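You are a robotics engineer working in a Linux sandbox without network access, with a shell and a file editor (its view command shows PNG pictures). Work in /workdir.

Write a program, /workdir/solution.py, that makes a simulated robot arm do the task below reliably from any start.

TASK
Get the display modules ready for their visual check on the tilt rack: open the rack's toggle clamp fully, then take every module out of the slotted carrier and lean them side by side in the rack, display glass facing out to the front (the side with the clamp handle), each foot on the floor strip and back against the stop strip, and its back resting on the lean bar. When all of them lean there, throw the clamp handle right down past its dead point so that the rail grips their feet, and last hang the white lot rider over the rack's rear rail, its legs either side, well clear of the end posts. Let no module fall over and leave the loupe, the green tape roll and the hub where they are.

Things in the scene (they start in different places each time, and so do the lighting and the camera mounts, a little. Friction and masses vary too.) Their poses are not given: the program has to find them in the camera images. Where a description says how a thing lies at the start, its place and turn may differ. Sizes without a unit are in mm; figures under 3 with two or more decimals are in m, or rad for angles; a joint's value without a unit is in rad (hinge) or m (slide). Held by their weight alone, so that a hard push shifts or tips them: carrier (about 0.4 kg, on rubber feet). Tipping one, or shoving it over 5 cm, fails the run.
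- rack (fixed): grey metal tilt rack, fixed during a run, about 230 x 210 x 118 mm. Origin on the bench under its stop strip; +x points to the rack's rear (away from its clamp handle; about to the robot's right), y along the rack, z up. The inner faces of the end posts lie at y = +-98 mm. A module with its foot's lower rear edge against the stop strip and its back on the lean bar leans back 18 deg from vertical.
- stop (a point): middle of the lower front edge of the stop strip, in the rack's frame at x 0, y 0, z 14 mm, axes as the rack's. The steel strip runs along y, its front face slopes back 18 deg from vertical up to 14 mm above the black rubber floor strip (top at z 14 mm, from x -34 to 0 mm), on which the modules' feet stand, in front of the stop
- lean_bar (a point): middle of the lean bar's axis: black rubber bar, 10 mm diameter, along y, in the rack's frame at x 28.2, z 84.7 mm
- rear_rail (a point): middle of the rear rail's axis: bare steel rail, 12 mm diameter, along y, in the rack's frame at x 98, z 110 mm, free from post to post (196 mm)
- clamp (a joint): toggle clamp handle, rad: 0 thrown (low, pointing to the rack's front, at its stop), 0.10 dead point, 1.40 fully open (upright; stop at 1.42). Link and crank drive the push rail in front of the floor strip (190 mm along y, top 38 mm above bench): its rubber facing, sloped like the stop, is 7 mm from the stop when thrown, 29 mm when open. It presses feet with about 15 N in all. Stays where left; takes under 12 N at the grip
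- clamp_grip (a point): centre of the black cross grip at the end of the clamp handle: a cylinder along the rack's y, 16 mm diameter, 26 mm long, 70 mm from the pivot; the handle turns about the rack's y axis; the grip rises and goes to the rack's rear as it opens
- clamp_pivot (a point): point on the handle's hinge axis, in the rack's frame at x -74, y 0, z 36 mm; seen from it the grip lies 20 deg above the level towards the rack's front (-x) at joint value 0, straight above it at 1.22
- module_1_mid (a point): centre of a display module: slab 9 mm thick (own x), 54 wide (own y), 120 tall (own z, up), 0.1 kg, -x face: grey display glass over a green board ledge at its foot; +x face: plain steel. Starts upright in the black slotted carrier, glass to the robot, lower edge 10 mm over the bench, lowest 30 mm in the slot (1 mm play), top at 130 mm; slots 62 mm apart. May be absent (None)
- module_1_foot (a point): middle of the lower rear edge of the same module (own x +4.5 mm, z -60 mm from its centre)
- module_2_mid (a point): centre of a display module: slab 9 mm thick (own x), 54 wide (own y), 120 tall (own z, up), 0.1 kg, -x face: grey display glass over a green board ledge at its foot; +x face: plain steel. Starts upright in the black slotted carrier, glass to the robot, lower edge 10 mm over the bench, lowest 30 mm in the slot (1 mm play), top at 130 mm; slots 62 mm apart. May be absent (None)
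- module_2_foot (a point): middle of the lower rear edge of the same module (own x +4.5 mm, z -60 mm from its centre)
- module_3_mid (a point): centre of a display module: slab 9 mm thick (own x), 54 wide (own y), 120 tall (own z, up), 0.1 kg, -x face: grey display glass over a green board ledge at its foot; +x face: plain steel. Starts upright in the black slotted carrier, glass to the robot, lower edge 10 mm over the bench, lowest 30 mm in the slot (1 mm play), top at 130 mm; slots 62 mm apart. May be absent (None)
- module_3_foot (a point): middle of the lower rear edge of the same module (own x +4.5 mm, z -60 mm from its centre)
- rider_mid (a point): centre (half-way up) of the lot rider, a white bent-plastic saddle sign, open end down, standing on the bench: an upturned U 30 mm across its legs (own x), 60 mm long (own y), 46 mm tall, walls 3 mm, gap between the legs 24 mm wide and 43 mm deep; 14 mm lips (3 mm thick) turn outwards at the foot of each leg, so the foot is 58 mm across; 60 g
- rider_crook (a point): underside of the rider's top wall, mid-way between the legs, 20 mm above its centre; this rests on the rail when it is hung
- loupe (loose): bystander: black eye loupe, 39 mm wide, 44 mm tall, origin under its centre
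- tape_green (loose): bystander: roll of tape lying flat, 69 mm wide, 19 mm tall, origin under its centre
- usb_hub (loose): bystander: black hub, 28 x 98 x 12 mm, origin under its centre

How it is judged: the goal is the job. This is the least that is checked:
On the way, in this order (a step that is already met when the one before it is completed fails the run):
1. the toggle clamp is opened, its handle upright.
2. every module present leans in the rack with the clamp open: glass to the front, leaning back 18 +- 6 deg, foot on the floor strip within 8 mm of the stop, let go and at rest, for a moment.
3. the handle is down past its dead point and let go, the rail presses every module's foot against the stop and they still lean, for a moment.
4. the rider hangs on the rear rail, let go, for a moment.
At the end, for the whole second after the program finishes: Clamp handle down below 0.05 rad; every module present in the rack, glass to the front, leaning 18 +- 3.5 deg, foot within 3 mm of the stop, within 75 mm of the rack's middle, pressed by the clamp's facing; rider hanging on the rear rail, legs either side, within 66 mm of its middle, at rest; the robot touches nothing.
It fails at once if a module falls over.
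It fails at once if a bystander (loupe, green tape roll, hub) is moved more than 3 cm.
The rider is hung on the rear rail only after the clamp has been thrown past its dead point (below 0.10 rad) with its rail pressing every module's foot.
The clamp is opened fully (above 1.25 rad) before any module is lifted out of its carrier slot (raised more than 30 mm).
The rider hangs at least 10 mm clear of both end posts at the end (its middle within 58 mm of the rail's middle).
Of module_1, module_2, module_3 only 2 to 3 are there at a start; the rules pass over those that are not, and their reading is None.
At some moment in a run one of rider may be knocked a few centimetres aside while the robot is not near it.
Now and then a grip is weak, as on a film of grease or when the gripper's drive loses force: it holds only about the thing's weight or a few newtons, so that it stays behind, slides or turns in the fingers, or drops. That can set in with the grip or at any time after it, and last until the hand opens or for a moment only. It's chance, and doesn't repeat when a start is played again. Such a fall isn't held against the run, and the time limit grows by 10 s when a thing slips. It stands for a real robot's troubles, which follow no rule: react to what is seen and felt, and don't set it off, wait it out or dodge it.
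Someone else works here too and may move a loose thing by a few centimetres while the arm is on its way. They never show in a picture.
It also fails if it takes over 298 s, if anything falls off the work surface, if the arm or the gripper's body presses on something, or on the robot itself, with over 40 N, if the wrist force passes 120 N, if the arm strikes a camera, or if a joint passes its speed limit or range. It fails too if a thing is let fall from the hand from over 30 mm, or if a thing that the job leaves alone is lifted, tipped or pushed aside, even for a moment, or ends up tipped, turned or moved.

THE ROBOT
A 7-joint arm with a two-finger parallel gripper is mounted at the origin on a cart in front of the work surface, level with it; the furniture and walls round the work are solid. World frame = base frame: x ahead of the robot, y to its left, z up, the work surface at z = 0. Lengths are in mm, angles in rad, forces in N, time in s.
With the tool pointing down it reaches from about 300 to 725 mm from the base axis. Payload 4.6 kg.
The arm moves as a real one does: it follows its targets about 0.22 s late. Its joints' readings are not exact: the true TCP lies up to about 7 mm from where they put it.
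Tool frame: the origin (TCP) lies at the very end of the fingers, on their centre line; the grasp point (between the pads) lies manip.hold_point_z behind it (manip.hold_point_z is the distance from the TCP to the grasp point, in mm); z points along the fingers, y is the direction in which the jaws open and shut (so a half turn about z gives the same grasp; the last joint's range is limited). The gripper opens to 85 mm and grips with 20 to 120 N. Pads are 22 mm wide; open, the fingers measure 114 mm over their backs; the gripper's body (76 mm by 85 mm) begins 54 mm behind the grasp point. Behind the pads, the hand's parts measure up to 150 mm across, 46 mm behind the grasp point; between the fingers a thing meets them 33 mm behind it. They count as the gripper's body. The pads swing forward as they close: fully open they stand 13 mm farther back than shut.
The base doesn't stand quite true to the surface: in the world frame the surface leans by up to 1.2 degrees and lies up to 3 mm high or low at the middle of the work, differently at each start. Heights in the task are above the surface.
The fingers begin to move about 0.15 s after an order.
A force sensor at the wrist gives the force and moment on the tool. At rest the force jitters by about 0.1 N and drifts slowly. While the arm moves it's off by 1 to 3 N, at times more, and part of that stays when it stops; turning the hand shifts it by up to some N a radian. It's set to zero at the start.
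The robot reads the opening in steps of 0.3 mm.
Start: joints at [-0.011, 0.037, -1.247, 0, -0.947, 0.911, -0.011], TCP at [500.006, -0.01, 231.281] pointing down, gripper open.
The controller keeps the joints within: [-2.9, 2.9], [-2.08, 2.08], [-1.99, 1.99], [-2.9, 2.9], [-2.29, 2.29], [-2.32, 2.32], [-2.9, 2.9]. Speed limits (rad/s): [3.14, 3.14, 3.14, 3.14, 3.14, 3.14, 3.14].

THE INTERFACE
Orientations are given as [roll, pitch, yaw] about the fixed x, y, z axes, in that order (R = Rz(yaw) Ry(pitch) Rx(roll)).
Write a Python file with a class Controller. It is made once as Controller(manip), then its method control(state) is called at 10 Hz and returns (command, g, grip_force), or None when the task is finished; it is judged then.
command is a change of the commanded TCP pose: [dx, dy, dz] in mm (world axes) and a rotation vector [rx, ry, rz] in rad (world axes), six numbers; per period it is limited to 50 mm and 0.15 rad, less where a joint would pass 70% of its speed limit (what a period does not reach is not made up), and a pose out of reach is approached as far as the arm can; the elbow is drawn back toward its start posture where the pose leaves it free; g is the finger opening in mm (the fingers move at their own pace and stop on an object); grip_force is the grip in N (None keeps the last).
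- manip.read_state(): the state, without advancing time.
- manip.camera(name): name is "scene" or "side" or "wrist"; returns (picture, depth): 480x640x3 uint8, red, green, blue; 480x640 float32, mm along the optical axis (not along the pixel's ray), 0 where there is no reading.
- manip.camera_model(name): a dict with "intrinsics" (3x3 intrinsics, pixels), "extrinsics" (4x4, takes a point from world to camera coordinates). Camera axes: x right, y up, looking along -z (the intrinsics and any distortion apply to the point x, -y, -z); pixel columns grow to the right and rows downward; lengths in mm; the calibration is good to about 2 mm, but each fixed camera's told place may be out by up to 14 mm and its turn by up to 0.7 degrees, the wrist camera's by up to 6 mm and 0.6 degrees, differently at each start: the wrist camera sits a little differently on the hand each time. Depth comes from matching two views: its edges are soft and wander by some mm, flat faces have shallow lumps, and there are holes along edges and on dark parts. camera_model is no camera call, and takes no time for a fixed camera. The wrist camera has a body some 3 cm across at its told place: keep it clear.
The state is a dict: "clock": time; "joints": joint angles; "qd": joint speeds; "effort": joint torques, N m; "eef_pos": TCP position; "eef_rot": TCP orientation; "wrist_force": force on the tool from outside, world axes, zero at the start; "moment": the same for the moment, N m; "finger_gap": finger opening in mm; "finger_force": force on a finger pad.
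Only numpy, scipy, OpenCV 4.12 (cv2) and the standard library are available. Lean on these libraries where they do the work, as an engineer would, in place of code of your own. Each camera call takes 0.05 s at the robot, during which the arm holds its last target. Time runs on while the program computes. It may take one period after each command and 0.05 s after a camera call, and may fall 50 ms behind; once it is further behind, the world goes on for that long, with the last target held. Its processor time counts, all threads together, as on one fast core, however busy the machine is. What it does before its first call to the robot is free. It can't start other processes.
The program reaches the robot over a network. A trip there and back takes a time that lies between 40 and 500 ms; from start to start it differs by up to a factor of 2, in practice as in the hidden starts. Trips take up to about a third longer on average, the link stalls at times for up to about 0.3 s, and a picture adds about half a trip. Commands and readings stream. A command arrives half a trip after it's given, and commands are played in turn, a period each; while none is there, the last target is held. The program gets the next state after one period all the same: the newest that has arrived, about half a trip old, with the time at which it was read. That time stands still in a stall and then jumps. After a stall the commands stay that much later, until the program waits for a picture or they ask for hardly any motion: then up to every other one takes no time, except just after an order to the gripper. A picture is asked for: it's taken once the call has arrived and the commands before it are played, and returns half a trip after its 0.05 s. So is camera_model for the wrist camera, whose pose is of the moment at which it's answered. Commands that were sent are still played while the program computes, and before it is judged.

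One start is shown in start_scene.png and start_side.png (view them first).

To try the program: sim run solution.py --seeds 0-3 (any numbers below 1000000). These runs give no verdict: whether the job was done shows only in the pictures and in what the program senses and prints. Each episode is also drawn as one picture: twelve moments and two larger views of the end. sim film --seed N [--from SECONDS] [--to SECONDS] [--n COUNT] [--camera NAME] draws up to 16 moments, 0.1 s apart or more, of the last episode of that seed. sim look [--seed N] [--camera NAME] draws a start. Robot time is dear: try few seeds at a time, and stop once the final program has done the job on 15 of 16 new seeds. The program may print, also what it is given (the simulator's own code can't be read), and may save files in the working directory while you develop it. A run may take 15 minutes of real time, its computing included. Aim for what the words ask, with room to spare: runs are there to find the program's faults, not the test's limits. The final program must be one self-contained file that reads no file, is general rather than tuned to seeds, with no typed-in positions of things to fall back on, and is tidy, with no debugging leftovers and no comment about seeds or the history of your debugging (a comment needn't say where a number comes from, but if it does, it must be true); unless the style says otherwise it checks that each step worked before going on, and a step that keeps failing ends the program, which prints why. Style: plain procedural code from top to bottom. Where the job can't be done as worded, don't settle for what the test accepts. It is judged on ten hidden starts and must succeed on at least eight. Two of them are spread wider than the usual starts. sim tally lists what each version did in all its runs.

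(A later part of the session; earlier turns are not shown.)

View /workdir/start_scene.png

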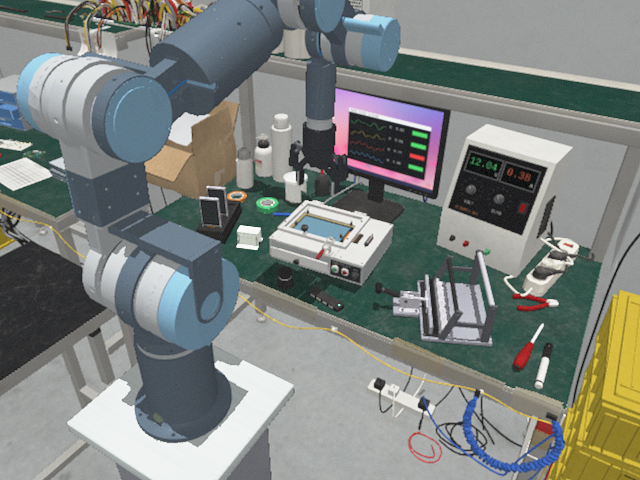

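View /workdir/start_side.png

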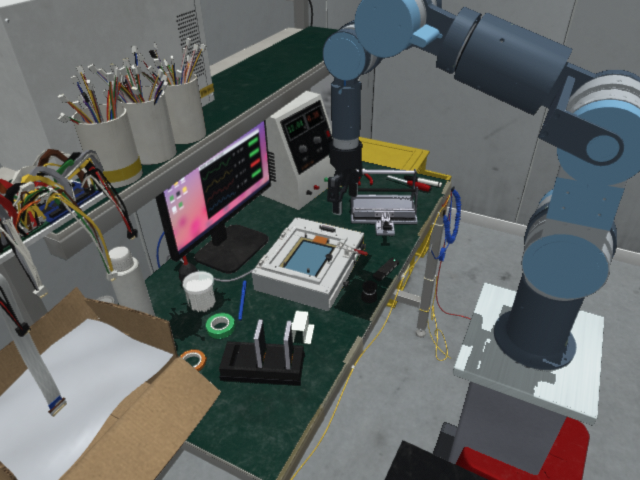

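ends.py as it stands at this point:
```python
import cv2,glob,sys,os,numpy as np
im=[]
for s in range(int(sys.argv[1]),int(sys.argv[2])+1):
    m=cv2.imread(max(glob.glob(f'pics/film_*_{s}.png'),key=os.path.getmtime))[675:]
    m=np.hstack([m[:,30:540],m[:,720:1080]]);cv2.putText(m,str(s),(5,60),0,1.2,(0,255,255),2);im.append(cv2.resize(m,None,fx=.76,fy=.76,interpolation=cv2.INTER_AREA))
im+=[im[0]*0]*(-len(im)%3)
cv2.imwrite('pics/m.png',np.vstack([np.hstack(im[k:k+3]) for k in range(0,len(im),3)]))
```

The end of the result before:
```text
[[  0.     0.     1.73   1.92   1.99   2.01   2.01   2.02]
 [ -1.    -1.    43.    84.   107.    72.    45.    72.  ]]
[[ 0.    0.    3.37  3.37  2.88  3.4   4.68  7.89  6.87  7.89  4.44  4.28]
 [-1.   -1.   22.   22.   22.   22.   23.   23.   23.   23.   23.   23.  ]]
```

```bash
cd /workdir && md5sum solution.py && sim run solution.py --seeds 500-503 | grep -v -E 'drawn|printed'
```

```text
07609aac0f5dc2b08f4541624a2d9eef  solution.py
seed 500: ran (135.12 s, 0.19 s of it while the program computed)
  peaks (forces smoothed over 0.04 s; joint_speed as a share of its limit): {'wrist_N': 46.85, 'joint_speed': 0.42}; upsets: ['rider was moved 22 mm at 41.8 s']
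     33.5 s: clamp handle at 1.40 rad
     88.2 s: modules in the rack (mm, deg): y 31 gap 1.5 lean 18.4; y -30 gap 0.9 lean 18.0
    104.0 s: clamp handle at 0.02 rad
    107.3 s: modules in the rack (mm, deg): y 31 gap 1.3 lean 18.4; y -30 gap 0.9 lean 18.1
    133.5 s: rider at rest on the rail, 2 mm from its middle
    133.8 s: modules in the rack (mm, deg): y 31 gap 1.0 lean 18.3; y -30 gap 0.4 lean 17.6
    Job done.
seed 501: ran (154.07 s, 0.19 s of it while the program computed)
  peaks (forces smoothed over 0.04 s; joint_speed as a share of its limit): {'wrist_N': 34.14, 'joint_speed': 0.53}; upsets: ['rider knocked at 30.1 s']
     32.5 s: clamp handle at 1.41 rad
    109.2 s: modules in the rack (mm, deg): y 61 gap 1.0 lean 18.3; y 0 gap 1.0 lean 18.2; y -61 gap 1.5 lean 19.0
    124.9 s: clamp handle at 0.01 rad
    128.1 s: modules in the rack (mm, deg): y 61 gap 0.4 lean 17.9; y 0 gap 0.8 lean 18.2; y -61 gap 1.5 lean 19.0
    152.6 s: rider at rest on the rail, 1 mm from its middle
    152.7 s: modules in the rack (mm, deg): y 60 gap 0.9 lean 18.1; y -0 gap 0.8 lean 18.2; y -61 gap 1.6 lean 18.9
    Job done.
seed 502: ran (184.0 s, 0.24 s of it while the program computed)
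  peaks (forces smoothed over 0.04 s; joint_speed as a share of its limit): {'wrist_N': 49.4, 'joint_speed': 0.42}; upsets: ['rider was moved 20 mm at 37.5 s', 'rider knocked at 47.0 s']
     32.0 s: clamp handle at 1.39 rad
     44.4 s: what the hand holds has shifted by 16 mm
     44.9 s: the grip did not hold; letting go to grip again
    103.5 s: the grip did not hold; letting go to grip again
    127.1 s: modules in the rack (mm, deg): y 60 gap 0.5 lean 17.8; y -1 gap 1.2 lean 18.0; y -61 gap 2.1 lean 18.4
    142.6 s: clamp handle at 0.01 rad
    145.9 s: modules in the rack (mm, deg): y 60 gap 0.5 lean 18.0; y -1 gap 1.4 lean 18.3; y -62 gap 2.1 lean 18.6
    159.3 s: the grip did not hold; letting go to grip again
    182.4 s: rider at rest on the rail, 2 mm from its middle
    182.6 s: modules in the rack (mm, deg): y 60 gap 1.2 lean 18.3; y -1 gap 1.5 lean 18.1; y -62 gap 2.0 lean 18.4
    Job done.
seed 503: ran (150.02 s, 0.32 s of it while the program computed)
  peaks (forces smoothed over 0.04 s; joint_speed as a share of its limit): {'wrist_N': 50.42, 'joint_speed': 0.42}; upsets: ['rider knocked at 7.0 s']
     33.4 s: clamp handle at 1.43 rad
     70.6 s: the grip did not hold; letting go to grip again
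     94.4 s: modules in the rack (mm, deg): y 31 gap 0.6 lean 17.9; y -32 gap 0.8 lean 18.3
    109.8 s: clamp handle at -0.00 rad
    113.1 s: modules in the rack (mm, deg): y 31 gap 0.8 lean 18.2; y -32 gap 1.0 lean 18.4
    125.4 s: the grip did not hold; letting go to grip again
    148.5 s: rider at rest on the rail, 3 mm from its middle
    148.7 s: modules in the rack (mm, deg): y 31 gap 1.0 lean 18.1; y -32 gap 1.1 lean 18.5
    Job done.
4 run
```

```bash
cd /workdir && sim run solution.py --seeds 504-507 | grep -v -E 'drawn|printed'
```

```text
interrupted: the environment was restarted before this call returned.
```

Call bash:
```json
{"restart": true}
```

```bash
cd /workdir && md5sum solution.py && python3 -m py_compile solution.py && awk 'length>100' solution.py; ls -lt --time-style=full-iso pics | head -14; pgrep -af 'sim run'; timeout 30 sim tally | tail -30
```

```text
07609aac0f5dc2b08f4541624a2d9eef  solution.py
total 93184
-rw-r--r-- 1 agent agent 1190915 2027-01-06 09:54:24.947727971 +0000 film_71_503.png
-rw-r--r-- 1 agent agent 1140651 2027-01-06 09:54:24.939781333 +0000 film_71_502.png
-rw-r--r-- 1 agent agent 1143333 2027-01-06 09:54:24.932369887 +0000 film_71_501.png
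-rw-r--r-- 1 agent agent 1171295 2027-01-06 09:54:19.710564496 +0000 film_71_500.png
-rw-r--r-- 1 agent agent 2486152 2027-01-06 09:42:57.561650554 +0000 m.png
-rw-r--r-- 1 agent agent 1182405 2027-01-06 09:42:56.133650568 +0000 film_67_406.png
-rw-r--r-- 1 agent agent 1155193 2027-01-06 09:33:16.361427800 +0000 film_66_406.png
-rw-r--r-- 1 agent agent 1123985 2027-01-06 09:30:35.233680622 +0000 film_65_407.png
-rw-r--r-- 1 agent agent 1156849 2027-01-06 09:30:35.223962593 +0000 film_65_406.png
-rw-r--r-- 1 agent agent 1130933 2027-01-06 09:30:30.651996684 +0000 film_65_405.png
-rw-r--r-- 1 agent agent 1054107 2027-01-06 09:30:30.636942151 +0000 film_65_404.png
-rw-r--r-- 1 agent agent 1191128 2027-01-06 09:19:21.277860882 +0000 film_61_403.png
-rw-r--r-- 1 agent agent 1111496 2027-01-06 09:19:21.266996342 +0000 film_61_402.png
versions 1-9: 23 runs
version 10, dbg.py: 1 runs, on seeds 4; peak wrist force 41 N, highest fall 0 mm, largest shift of a thing to be left alone 0 mm
version 11, solution.py: 12 runs, on seeds 100-111; peak wrist force 62 N, highest fall 0 mm, largest shift of a thing to be left alone 4 mm
version 12, solution.py: 8 runs, on seeds 200-207; peak wrist force 53 N, highest fall 0 mm, largest shift of a thing to be left alone 17 mm
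version 13, probe.py: 1 runs, on seeds 206; peak wrist force 1 N, highest fall 0 mm, largest shift of a thing to be left alone 0 mm
version 14, dbg.py: 1 runs, on seeds 206; peak wrist force 49 N, highest fall 0 mm, largest shift of a thing to be left alone 7 mm
version 15, probe.py: 1 runs, on seeds 1; peak wrist force 18 N, highest fall 0 mm, largest shift of a thing to be left alone 0 mm
version 16, probe2.py: 1 runs, on seeds 1; peak wrist force 16 N, highest fall 0 mm, largest shift of a thing to be left alone 0 mm
version 17, solution.py: 8 runs, on seeds 300-307; peak wrist force 49 N, highest fall 0 mm, largest shift of a thing to be left alone 5 mm
version 18, solution.py: 9 runs, on seeds 300,400-407; peak wrist force 60 N, highest fall 0 mm, largest shift of a thing to be left alone 2 mm
version 19, dbg.py: 1 runs, on seeds 406; peak wrist force 34 N, highest fall 0 mm, largest shift of a thing to be left alone 0 mm
version 20, solution.py: 1 runs, on seeds 406; peak wrist force 42 N, highest fall 0 mm, largest shift of a thing to be left alone 0 mm
version 21, solution.py as it stands: 8 runs, on seeds 500-507; peak wrist force 50 N, highest fall 0 mm, largest shift of a thing to be left alone 3 mm
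```

```bash
cd /workdir && grep -rl 'seed 50[4-7]' /tmp/bash_jobs.*/*/stdout 2>/dev/null; python3 ends.py 500 503; timeout 40 sim film --seed 504 --from 120 --n 4 2>&1 | tail -3
```

View /workdir/pics/m.png

```text
picture: /workdir/pics/part_7_504.png
```

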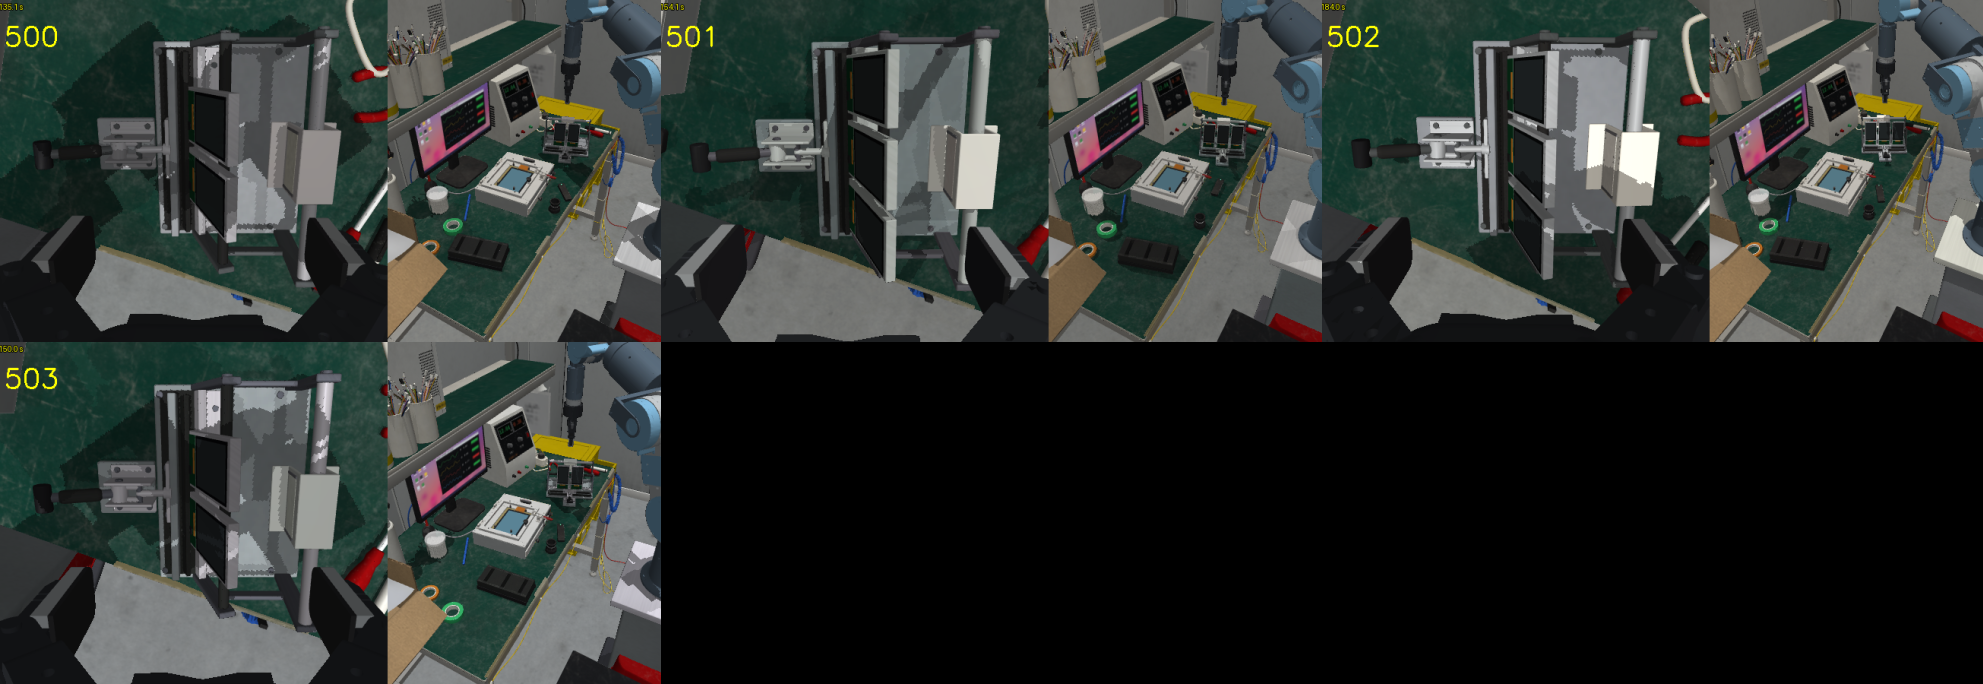

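```bash
cd /workdir && for s in 504 505 506 507; do timeout 30 sim film --seed $s --n 8 2>&1 | tail -1; done; python3 - <<'E'
import cv2,glob,os,numpy as np
ims=[cv2.imread(max(glob.glob(f'pics/part_*_{s}.png'),key=os.path.getmtime)) for s in range(504,508)]
print([i.shape for i in ims])
ims=[cv2.resize(i,(1300,int(i.shape[0]*1300/i.shape[1]))) for i in ims]
cv2.imwrite('pics/m.png',np.vstack(ims))
E
```

View /workdir/pics/m.png

```text
picture: /workdir/pics/part_8_504.png
picture: /workdir/pics/part_9_505.png
picture: /workdir/pics/part_10_506.png
picture: /workdir/pics/part_11_507.png
[(900, 1200, 3), (900, 1200, 3), (900, 1200, 3), (900, 1200, 3)]
```

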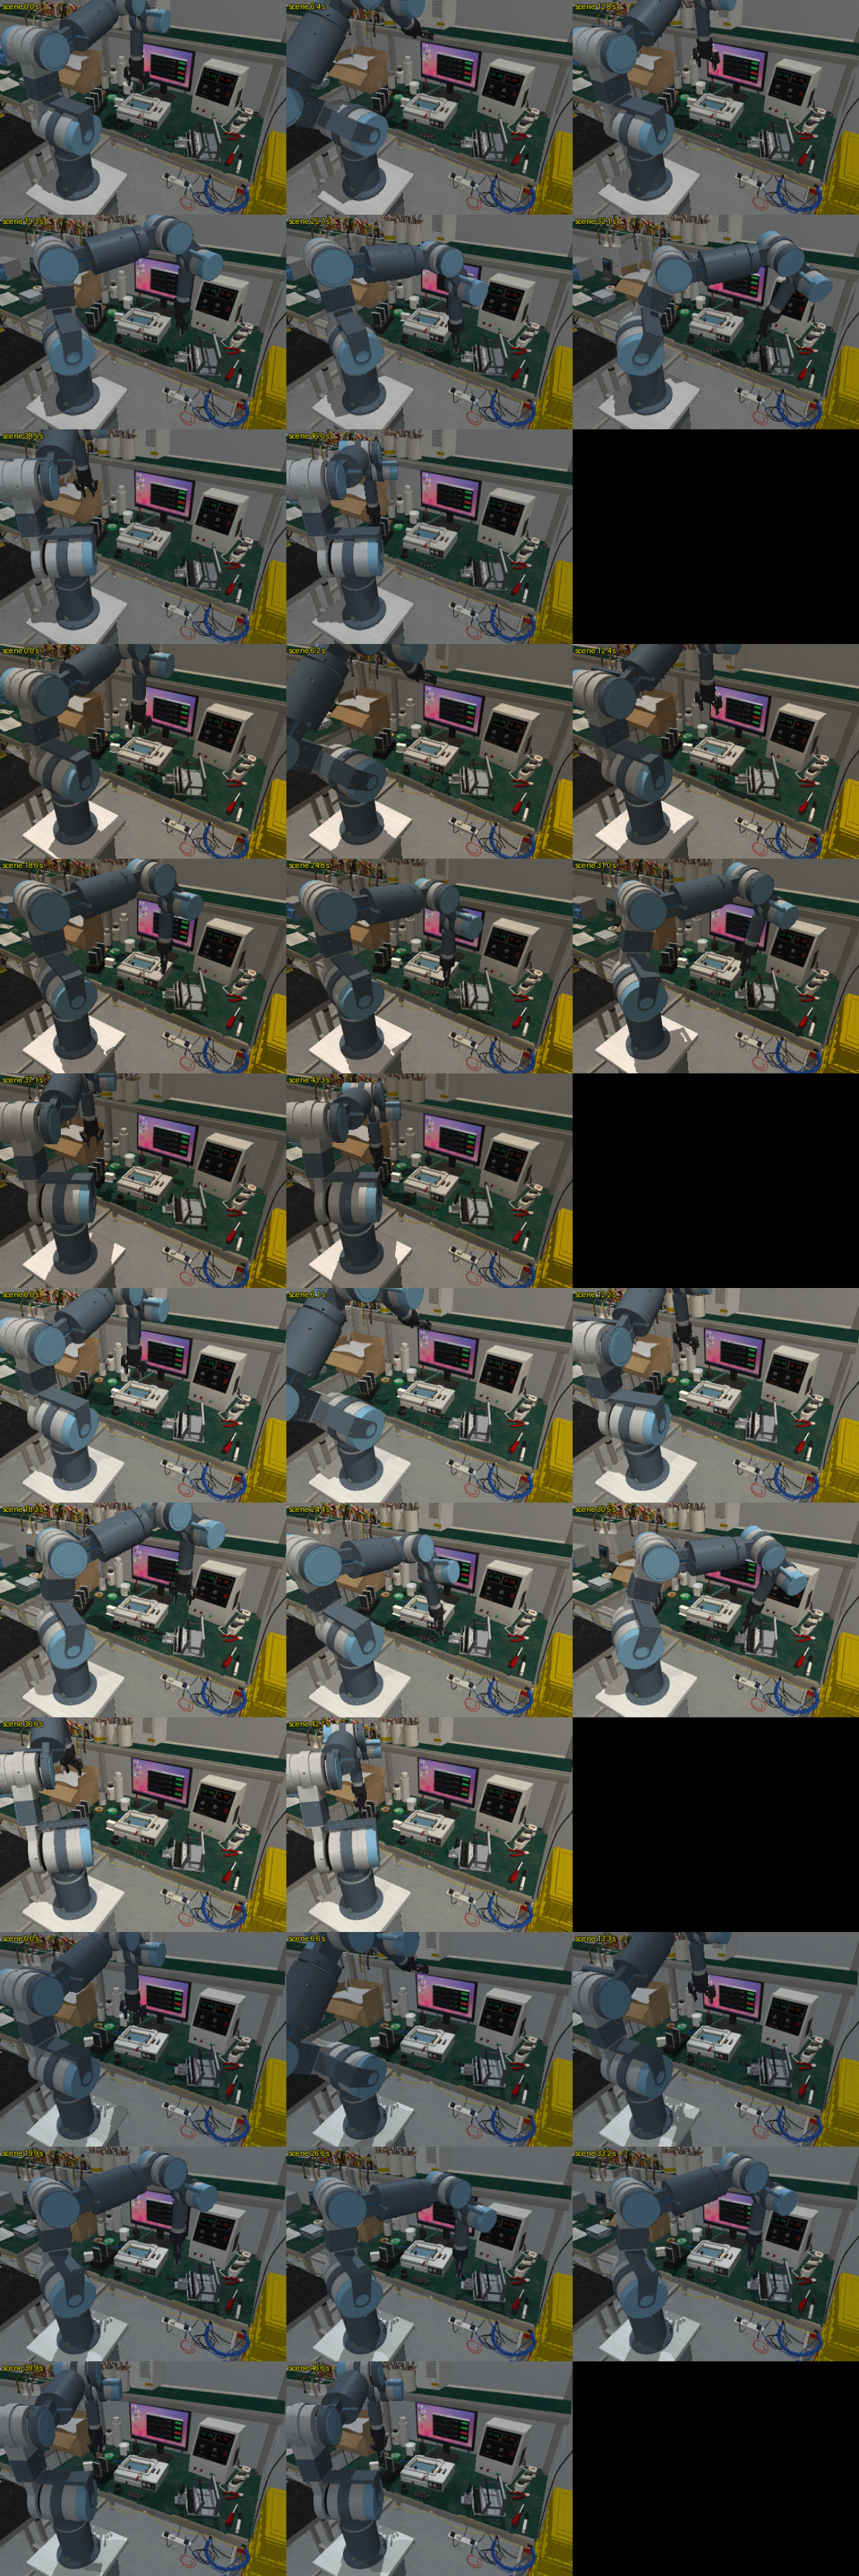

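```bash
cd /workdir && timeout -k 5 760 sim run solution.py --seeds 504-507 > last.txt 2>&1; grep -v -E 'drawn|printed' last.txt; timeout 15 python3 ends.py 504 507; timeout 10 sim tally | tail -1; md5sum solution.py
```

View /workdir/pics/m.png

```text
seed 504: ran (159.94 s, 0.28 s of it while the program computed)
  peaks (forces smoothed over 0.04 s; joint_speed as a share of its limit): {'wrist_N': 51.08, 'joint_speed': 0.57}; upsets: ['rider knocked at 30.1 s']
     34.3 s: clamp handle at 1.44 rad
     51.4 s: what the hand holds has shifted by 7 mm
     72.9 s: what the hand holds has shifted by 2 mm
    114.6 s: modules in the rack (mm, deg): y 61 gap -0.2 lean 17.3; y 1 gap 0.3 lean 17.8; y -60 gap 1.3 lean 18.6
    130.6 s: clamp handle at 0.00 rad
    133.9 s: modules in the rack (mm, deg): y 61 gap 0.9 lean 18.0; y 1 gap 0.3 lean 18.0; y -60 gap 0.8 lean 18.0
    158.3 s: rider at rest on the rail, 3 mm from its middle
    158.6 s: modules in the rack (mm, deg): y 61 gap 0.9 lean 17.9; y 1 gap 0.9 lean 18.2; y -60 gap -0.0 lean 17.5
    Job done.
seed 505: ran (150.68 s, 0.31 s of it while the program computed)
  peaks (forces smoothed over 0.04 s; joint_speed as a share of its limit): {'wrist_N': 45.41, 'joint_speed': 0.59}; upsets: ['rider knocked at 16.6 s']
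     32.2 s: clamp handle at 1.39 rad
    106.4 s: modules in the rack (mm, deg): y 60 gap 1.2 lean 18.6; y -1 gap 0.8 lean 18.4; y -62 gap 0.5 lean 17.8
    121.8 s: clamp handle at 0.01 rad
    125.0 s: modules in the rack (mm, deg): y 60 gap 1.4 lean 18.6; y -1 gap 1.0 lean 18.6; y -63 gap 0.3 lean 17.8
    149.2 s: rider at rest on the rail, 1 mm from its middle
    149.3 s: modules in the rack (mm, deg): y 60 gap 1.6 lean 18.8; y -1 gap 0.8 lean 18.2; y -63 gap 0.2 lean 17.7
    Job done.
seed 506: ran (158.72 s, 0.34 s of it while the program computed)
  peaks (forces smoothed over 0.04 s; joint_speed as a share of its limit): {'wrist_N': 47.57, 'joint_speed': 0.68}; upsets: ['rider knocked at 11.7 s', 'rider was moved 34 mm at 43.5 s']
     33.5 s: clamp handle at 1.39 rad
    112.8 s: modules in the rack (mm, deg): y 62 gap 0.5 lean 17.9; y 2 gap 2.0 lean 19.0; y -60 gap 2.0 lean 18.9
    128.2 s: clamp handle at 0.01 rad
    131.6 s: modules in the rack (mm, deg): y 62 gap 0.7 lean 18.2; y 2 gap 0.8 lean 18.2; y -60 gap 2.1 lean 19.0
    157.1 s: rider at rest on the rail, 4 mm from its middle
    157.3 s: modules in the rack (mm, deg): y 62 gap 1.2 lean 18.5; y 2 gap 1.8 lean 18.9; y -60 gap 2.2 lean 18.8
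    Job done.
seed 507: ran (143.12 s, 0.23 s of it while the program computed)
  peaks (forces smoothed over 0.04 s; joint_speed as a share of its limit): {'wrist_N': 58.95, 'joint_speed': 0.42}; upsets: ['rider knocked at 32.2 s']
     34.1 s: clamp handle at 1.43 rad
     71.0 s: what the hand holds has shifted by 18 mm
     71.3 s: the grip did not hold; letting go to grip again
     95.3 s: modules in the rack (mm, deg): y 31 gap 0.1 lean 17.6; y -30 gap 1.3 lean 18.5
    111.4 s: clamp handle at 0.00 rad
    114.7 s: modules in the rack (mm, deg): y 31 gap -0.3 lean 17.3; y -29 gap 1.0 lean 18.3
    141.5 s: rider at rest on the rail, 3 mm from its middle
    141.8 s: modules in the rack (mm, deg): y 31 gap -0.0 lean 17.5; y -29 gap 1.3 lean 18.3
    Job done.
4 run
version 21, solution.py as it stands: 12 runs, on seeds 500-507; peak wrist force 59 N, highest fall 0 mm, largest shift of a thing to be left alone 3 mm
07609aac0f5dc2b08f4541624a2d9eef  solution.py
```

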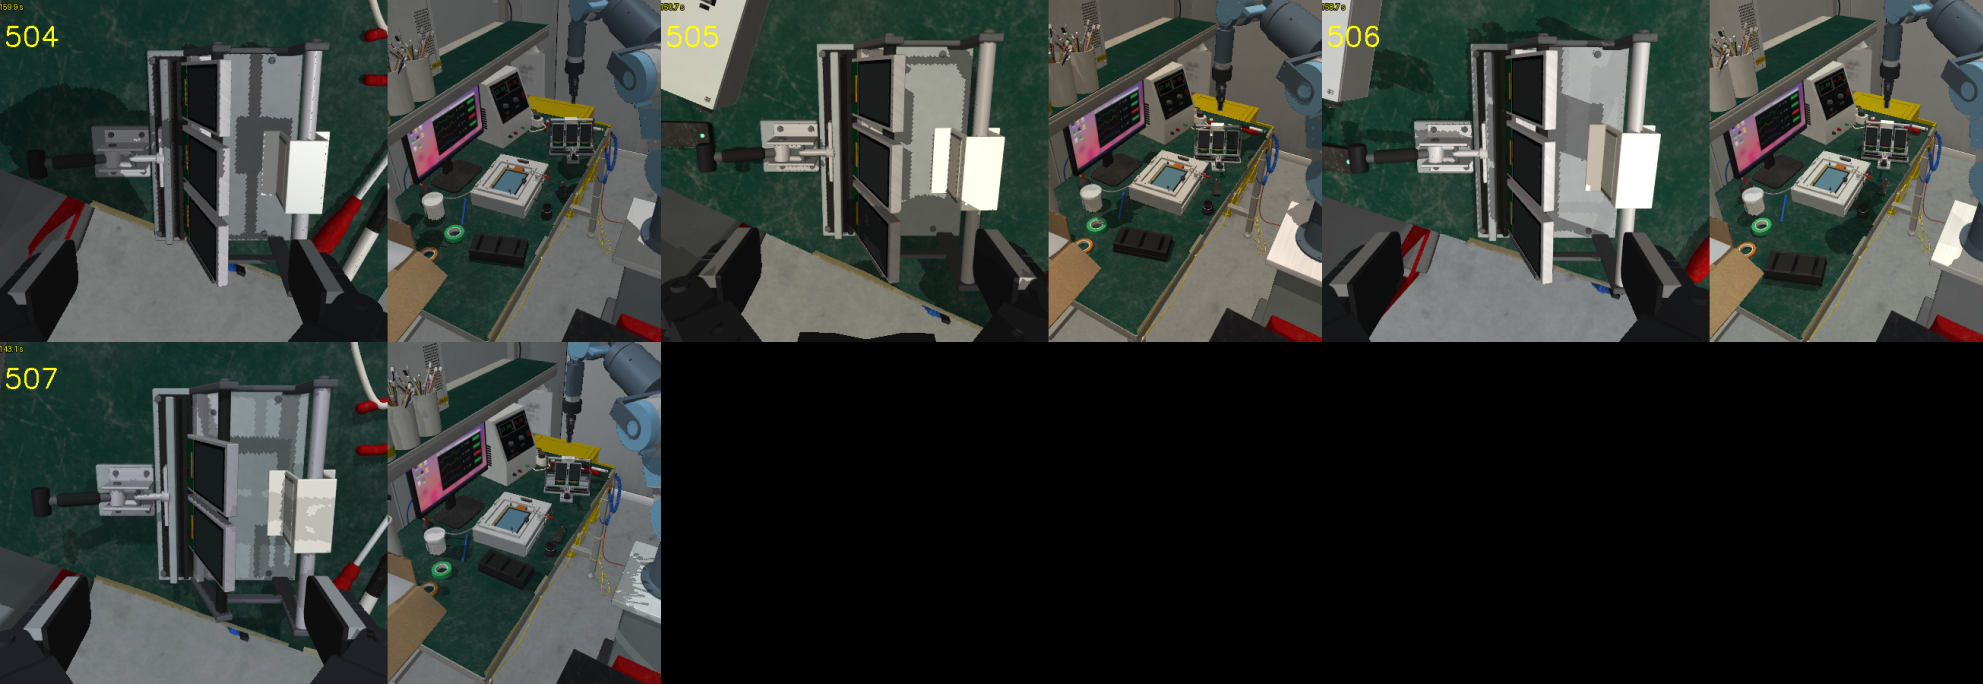

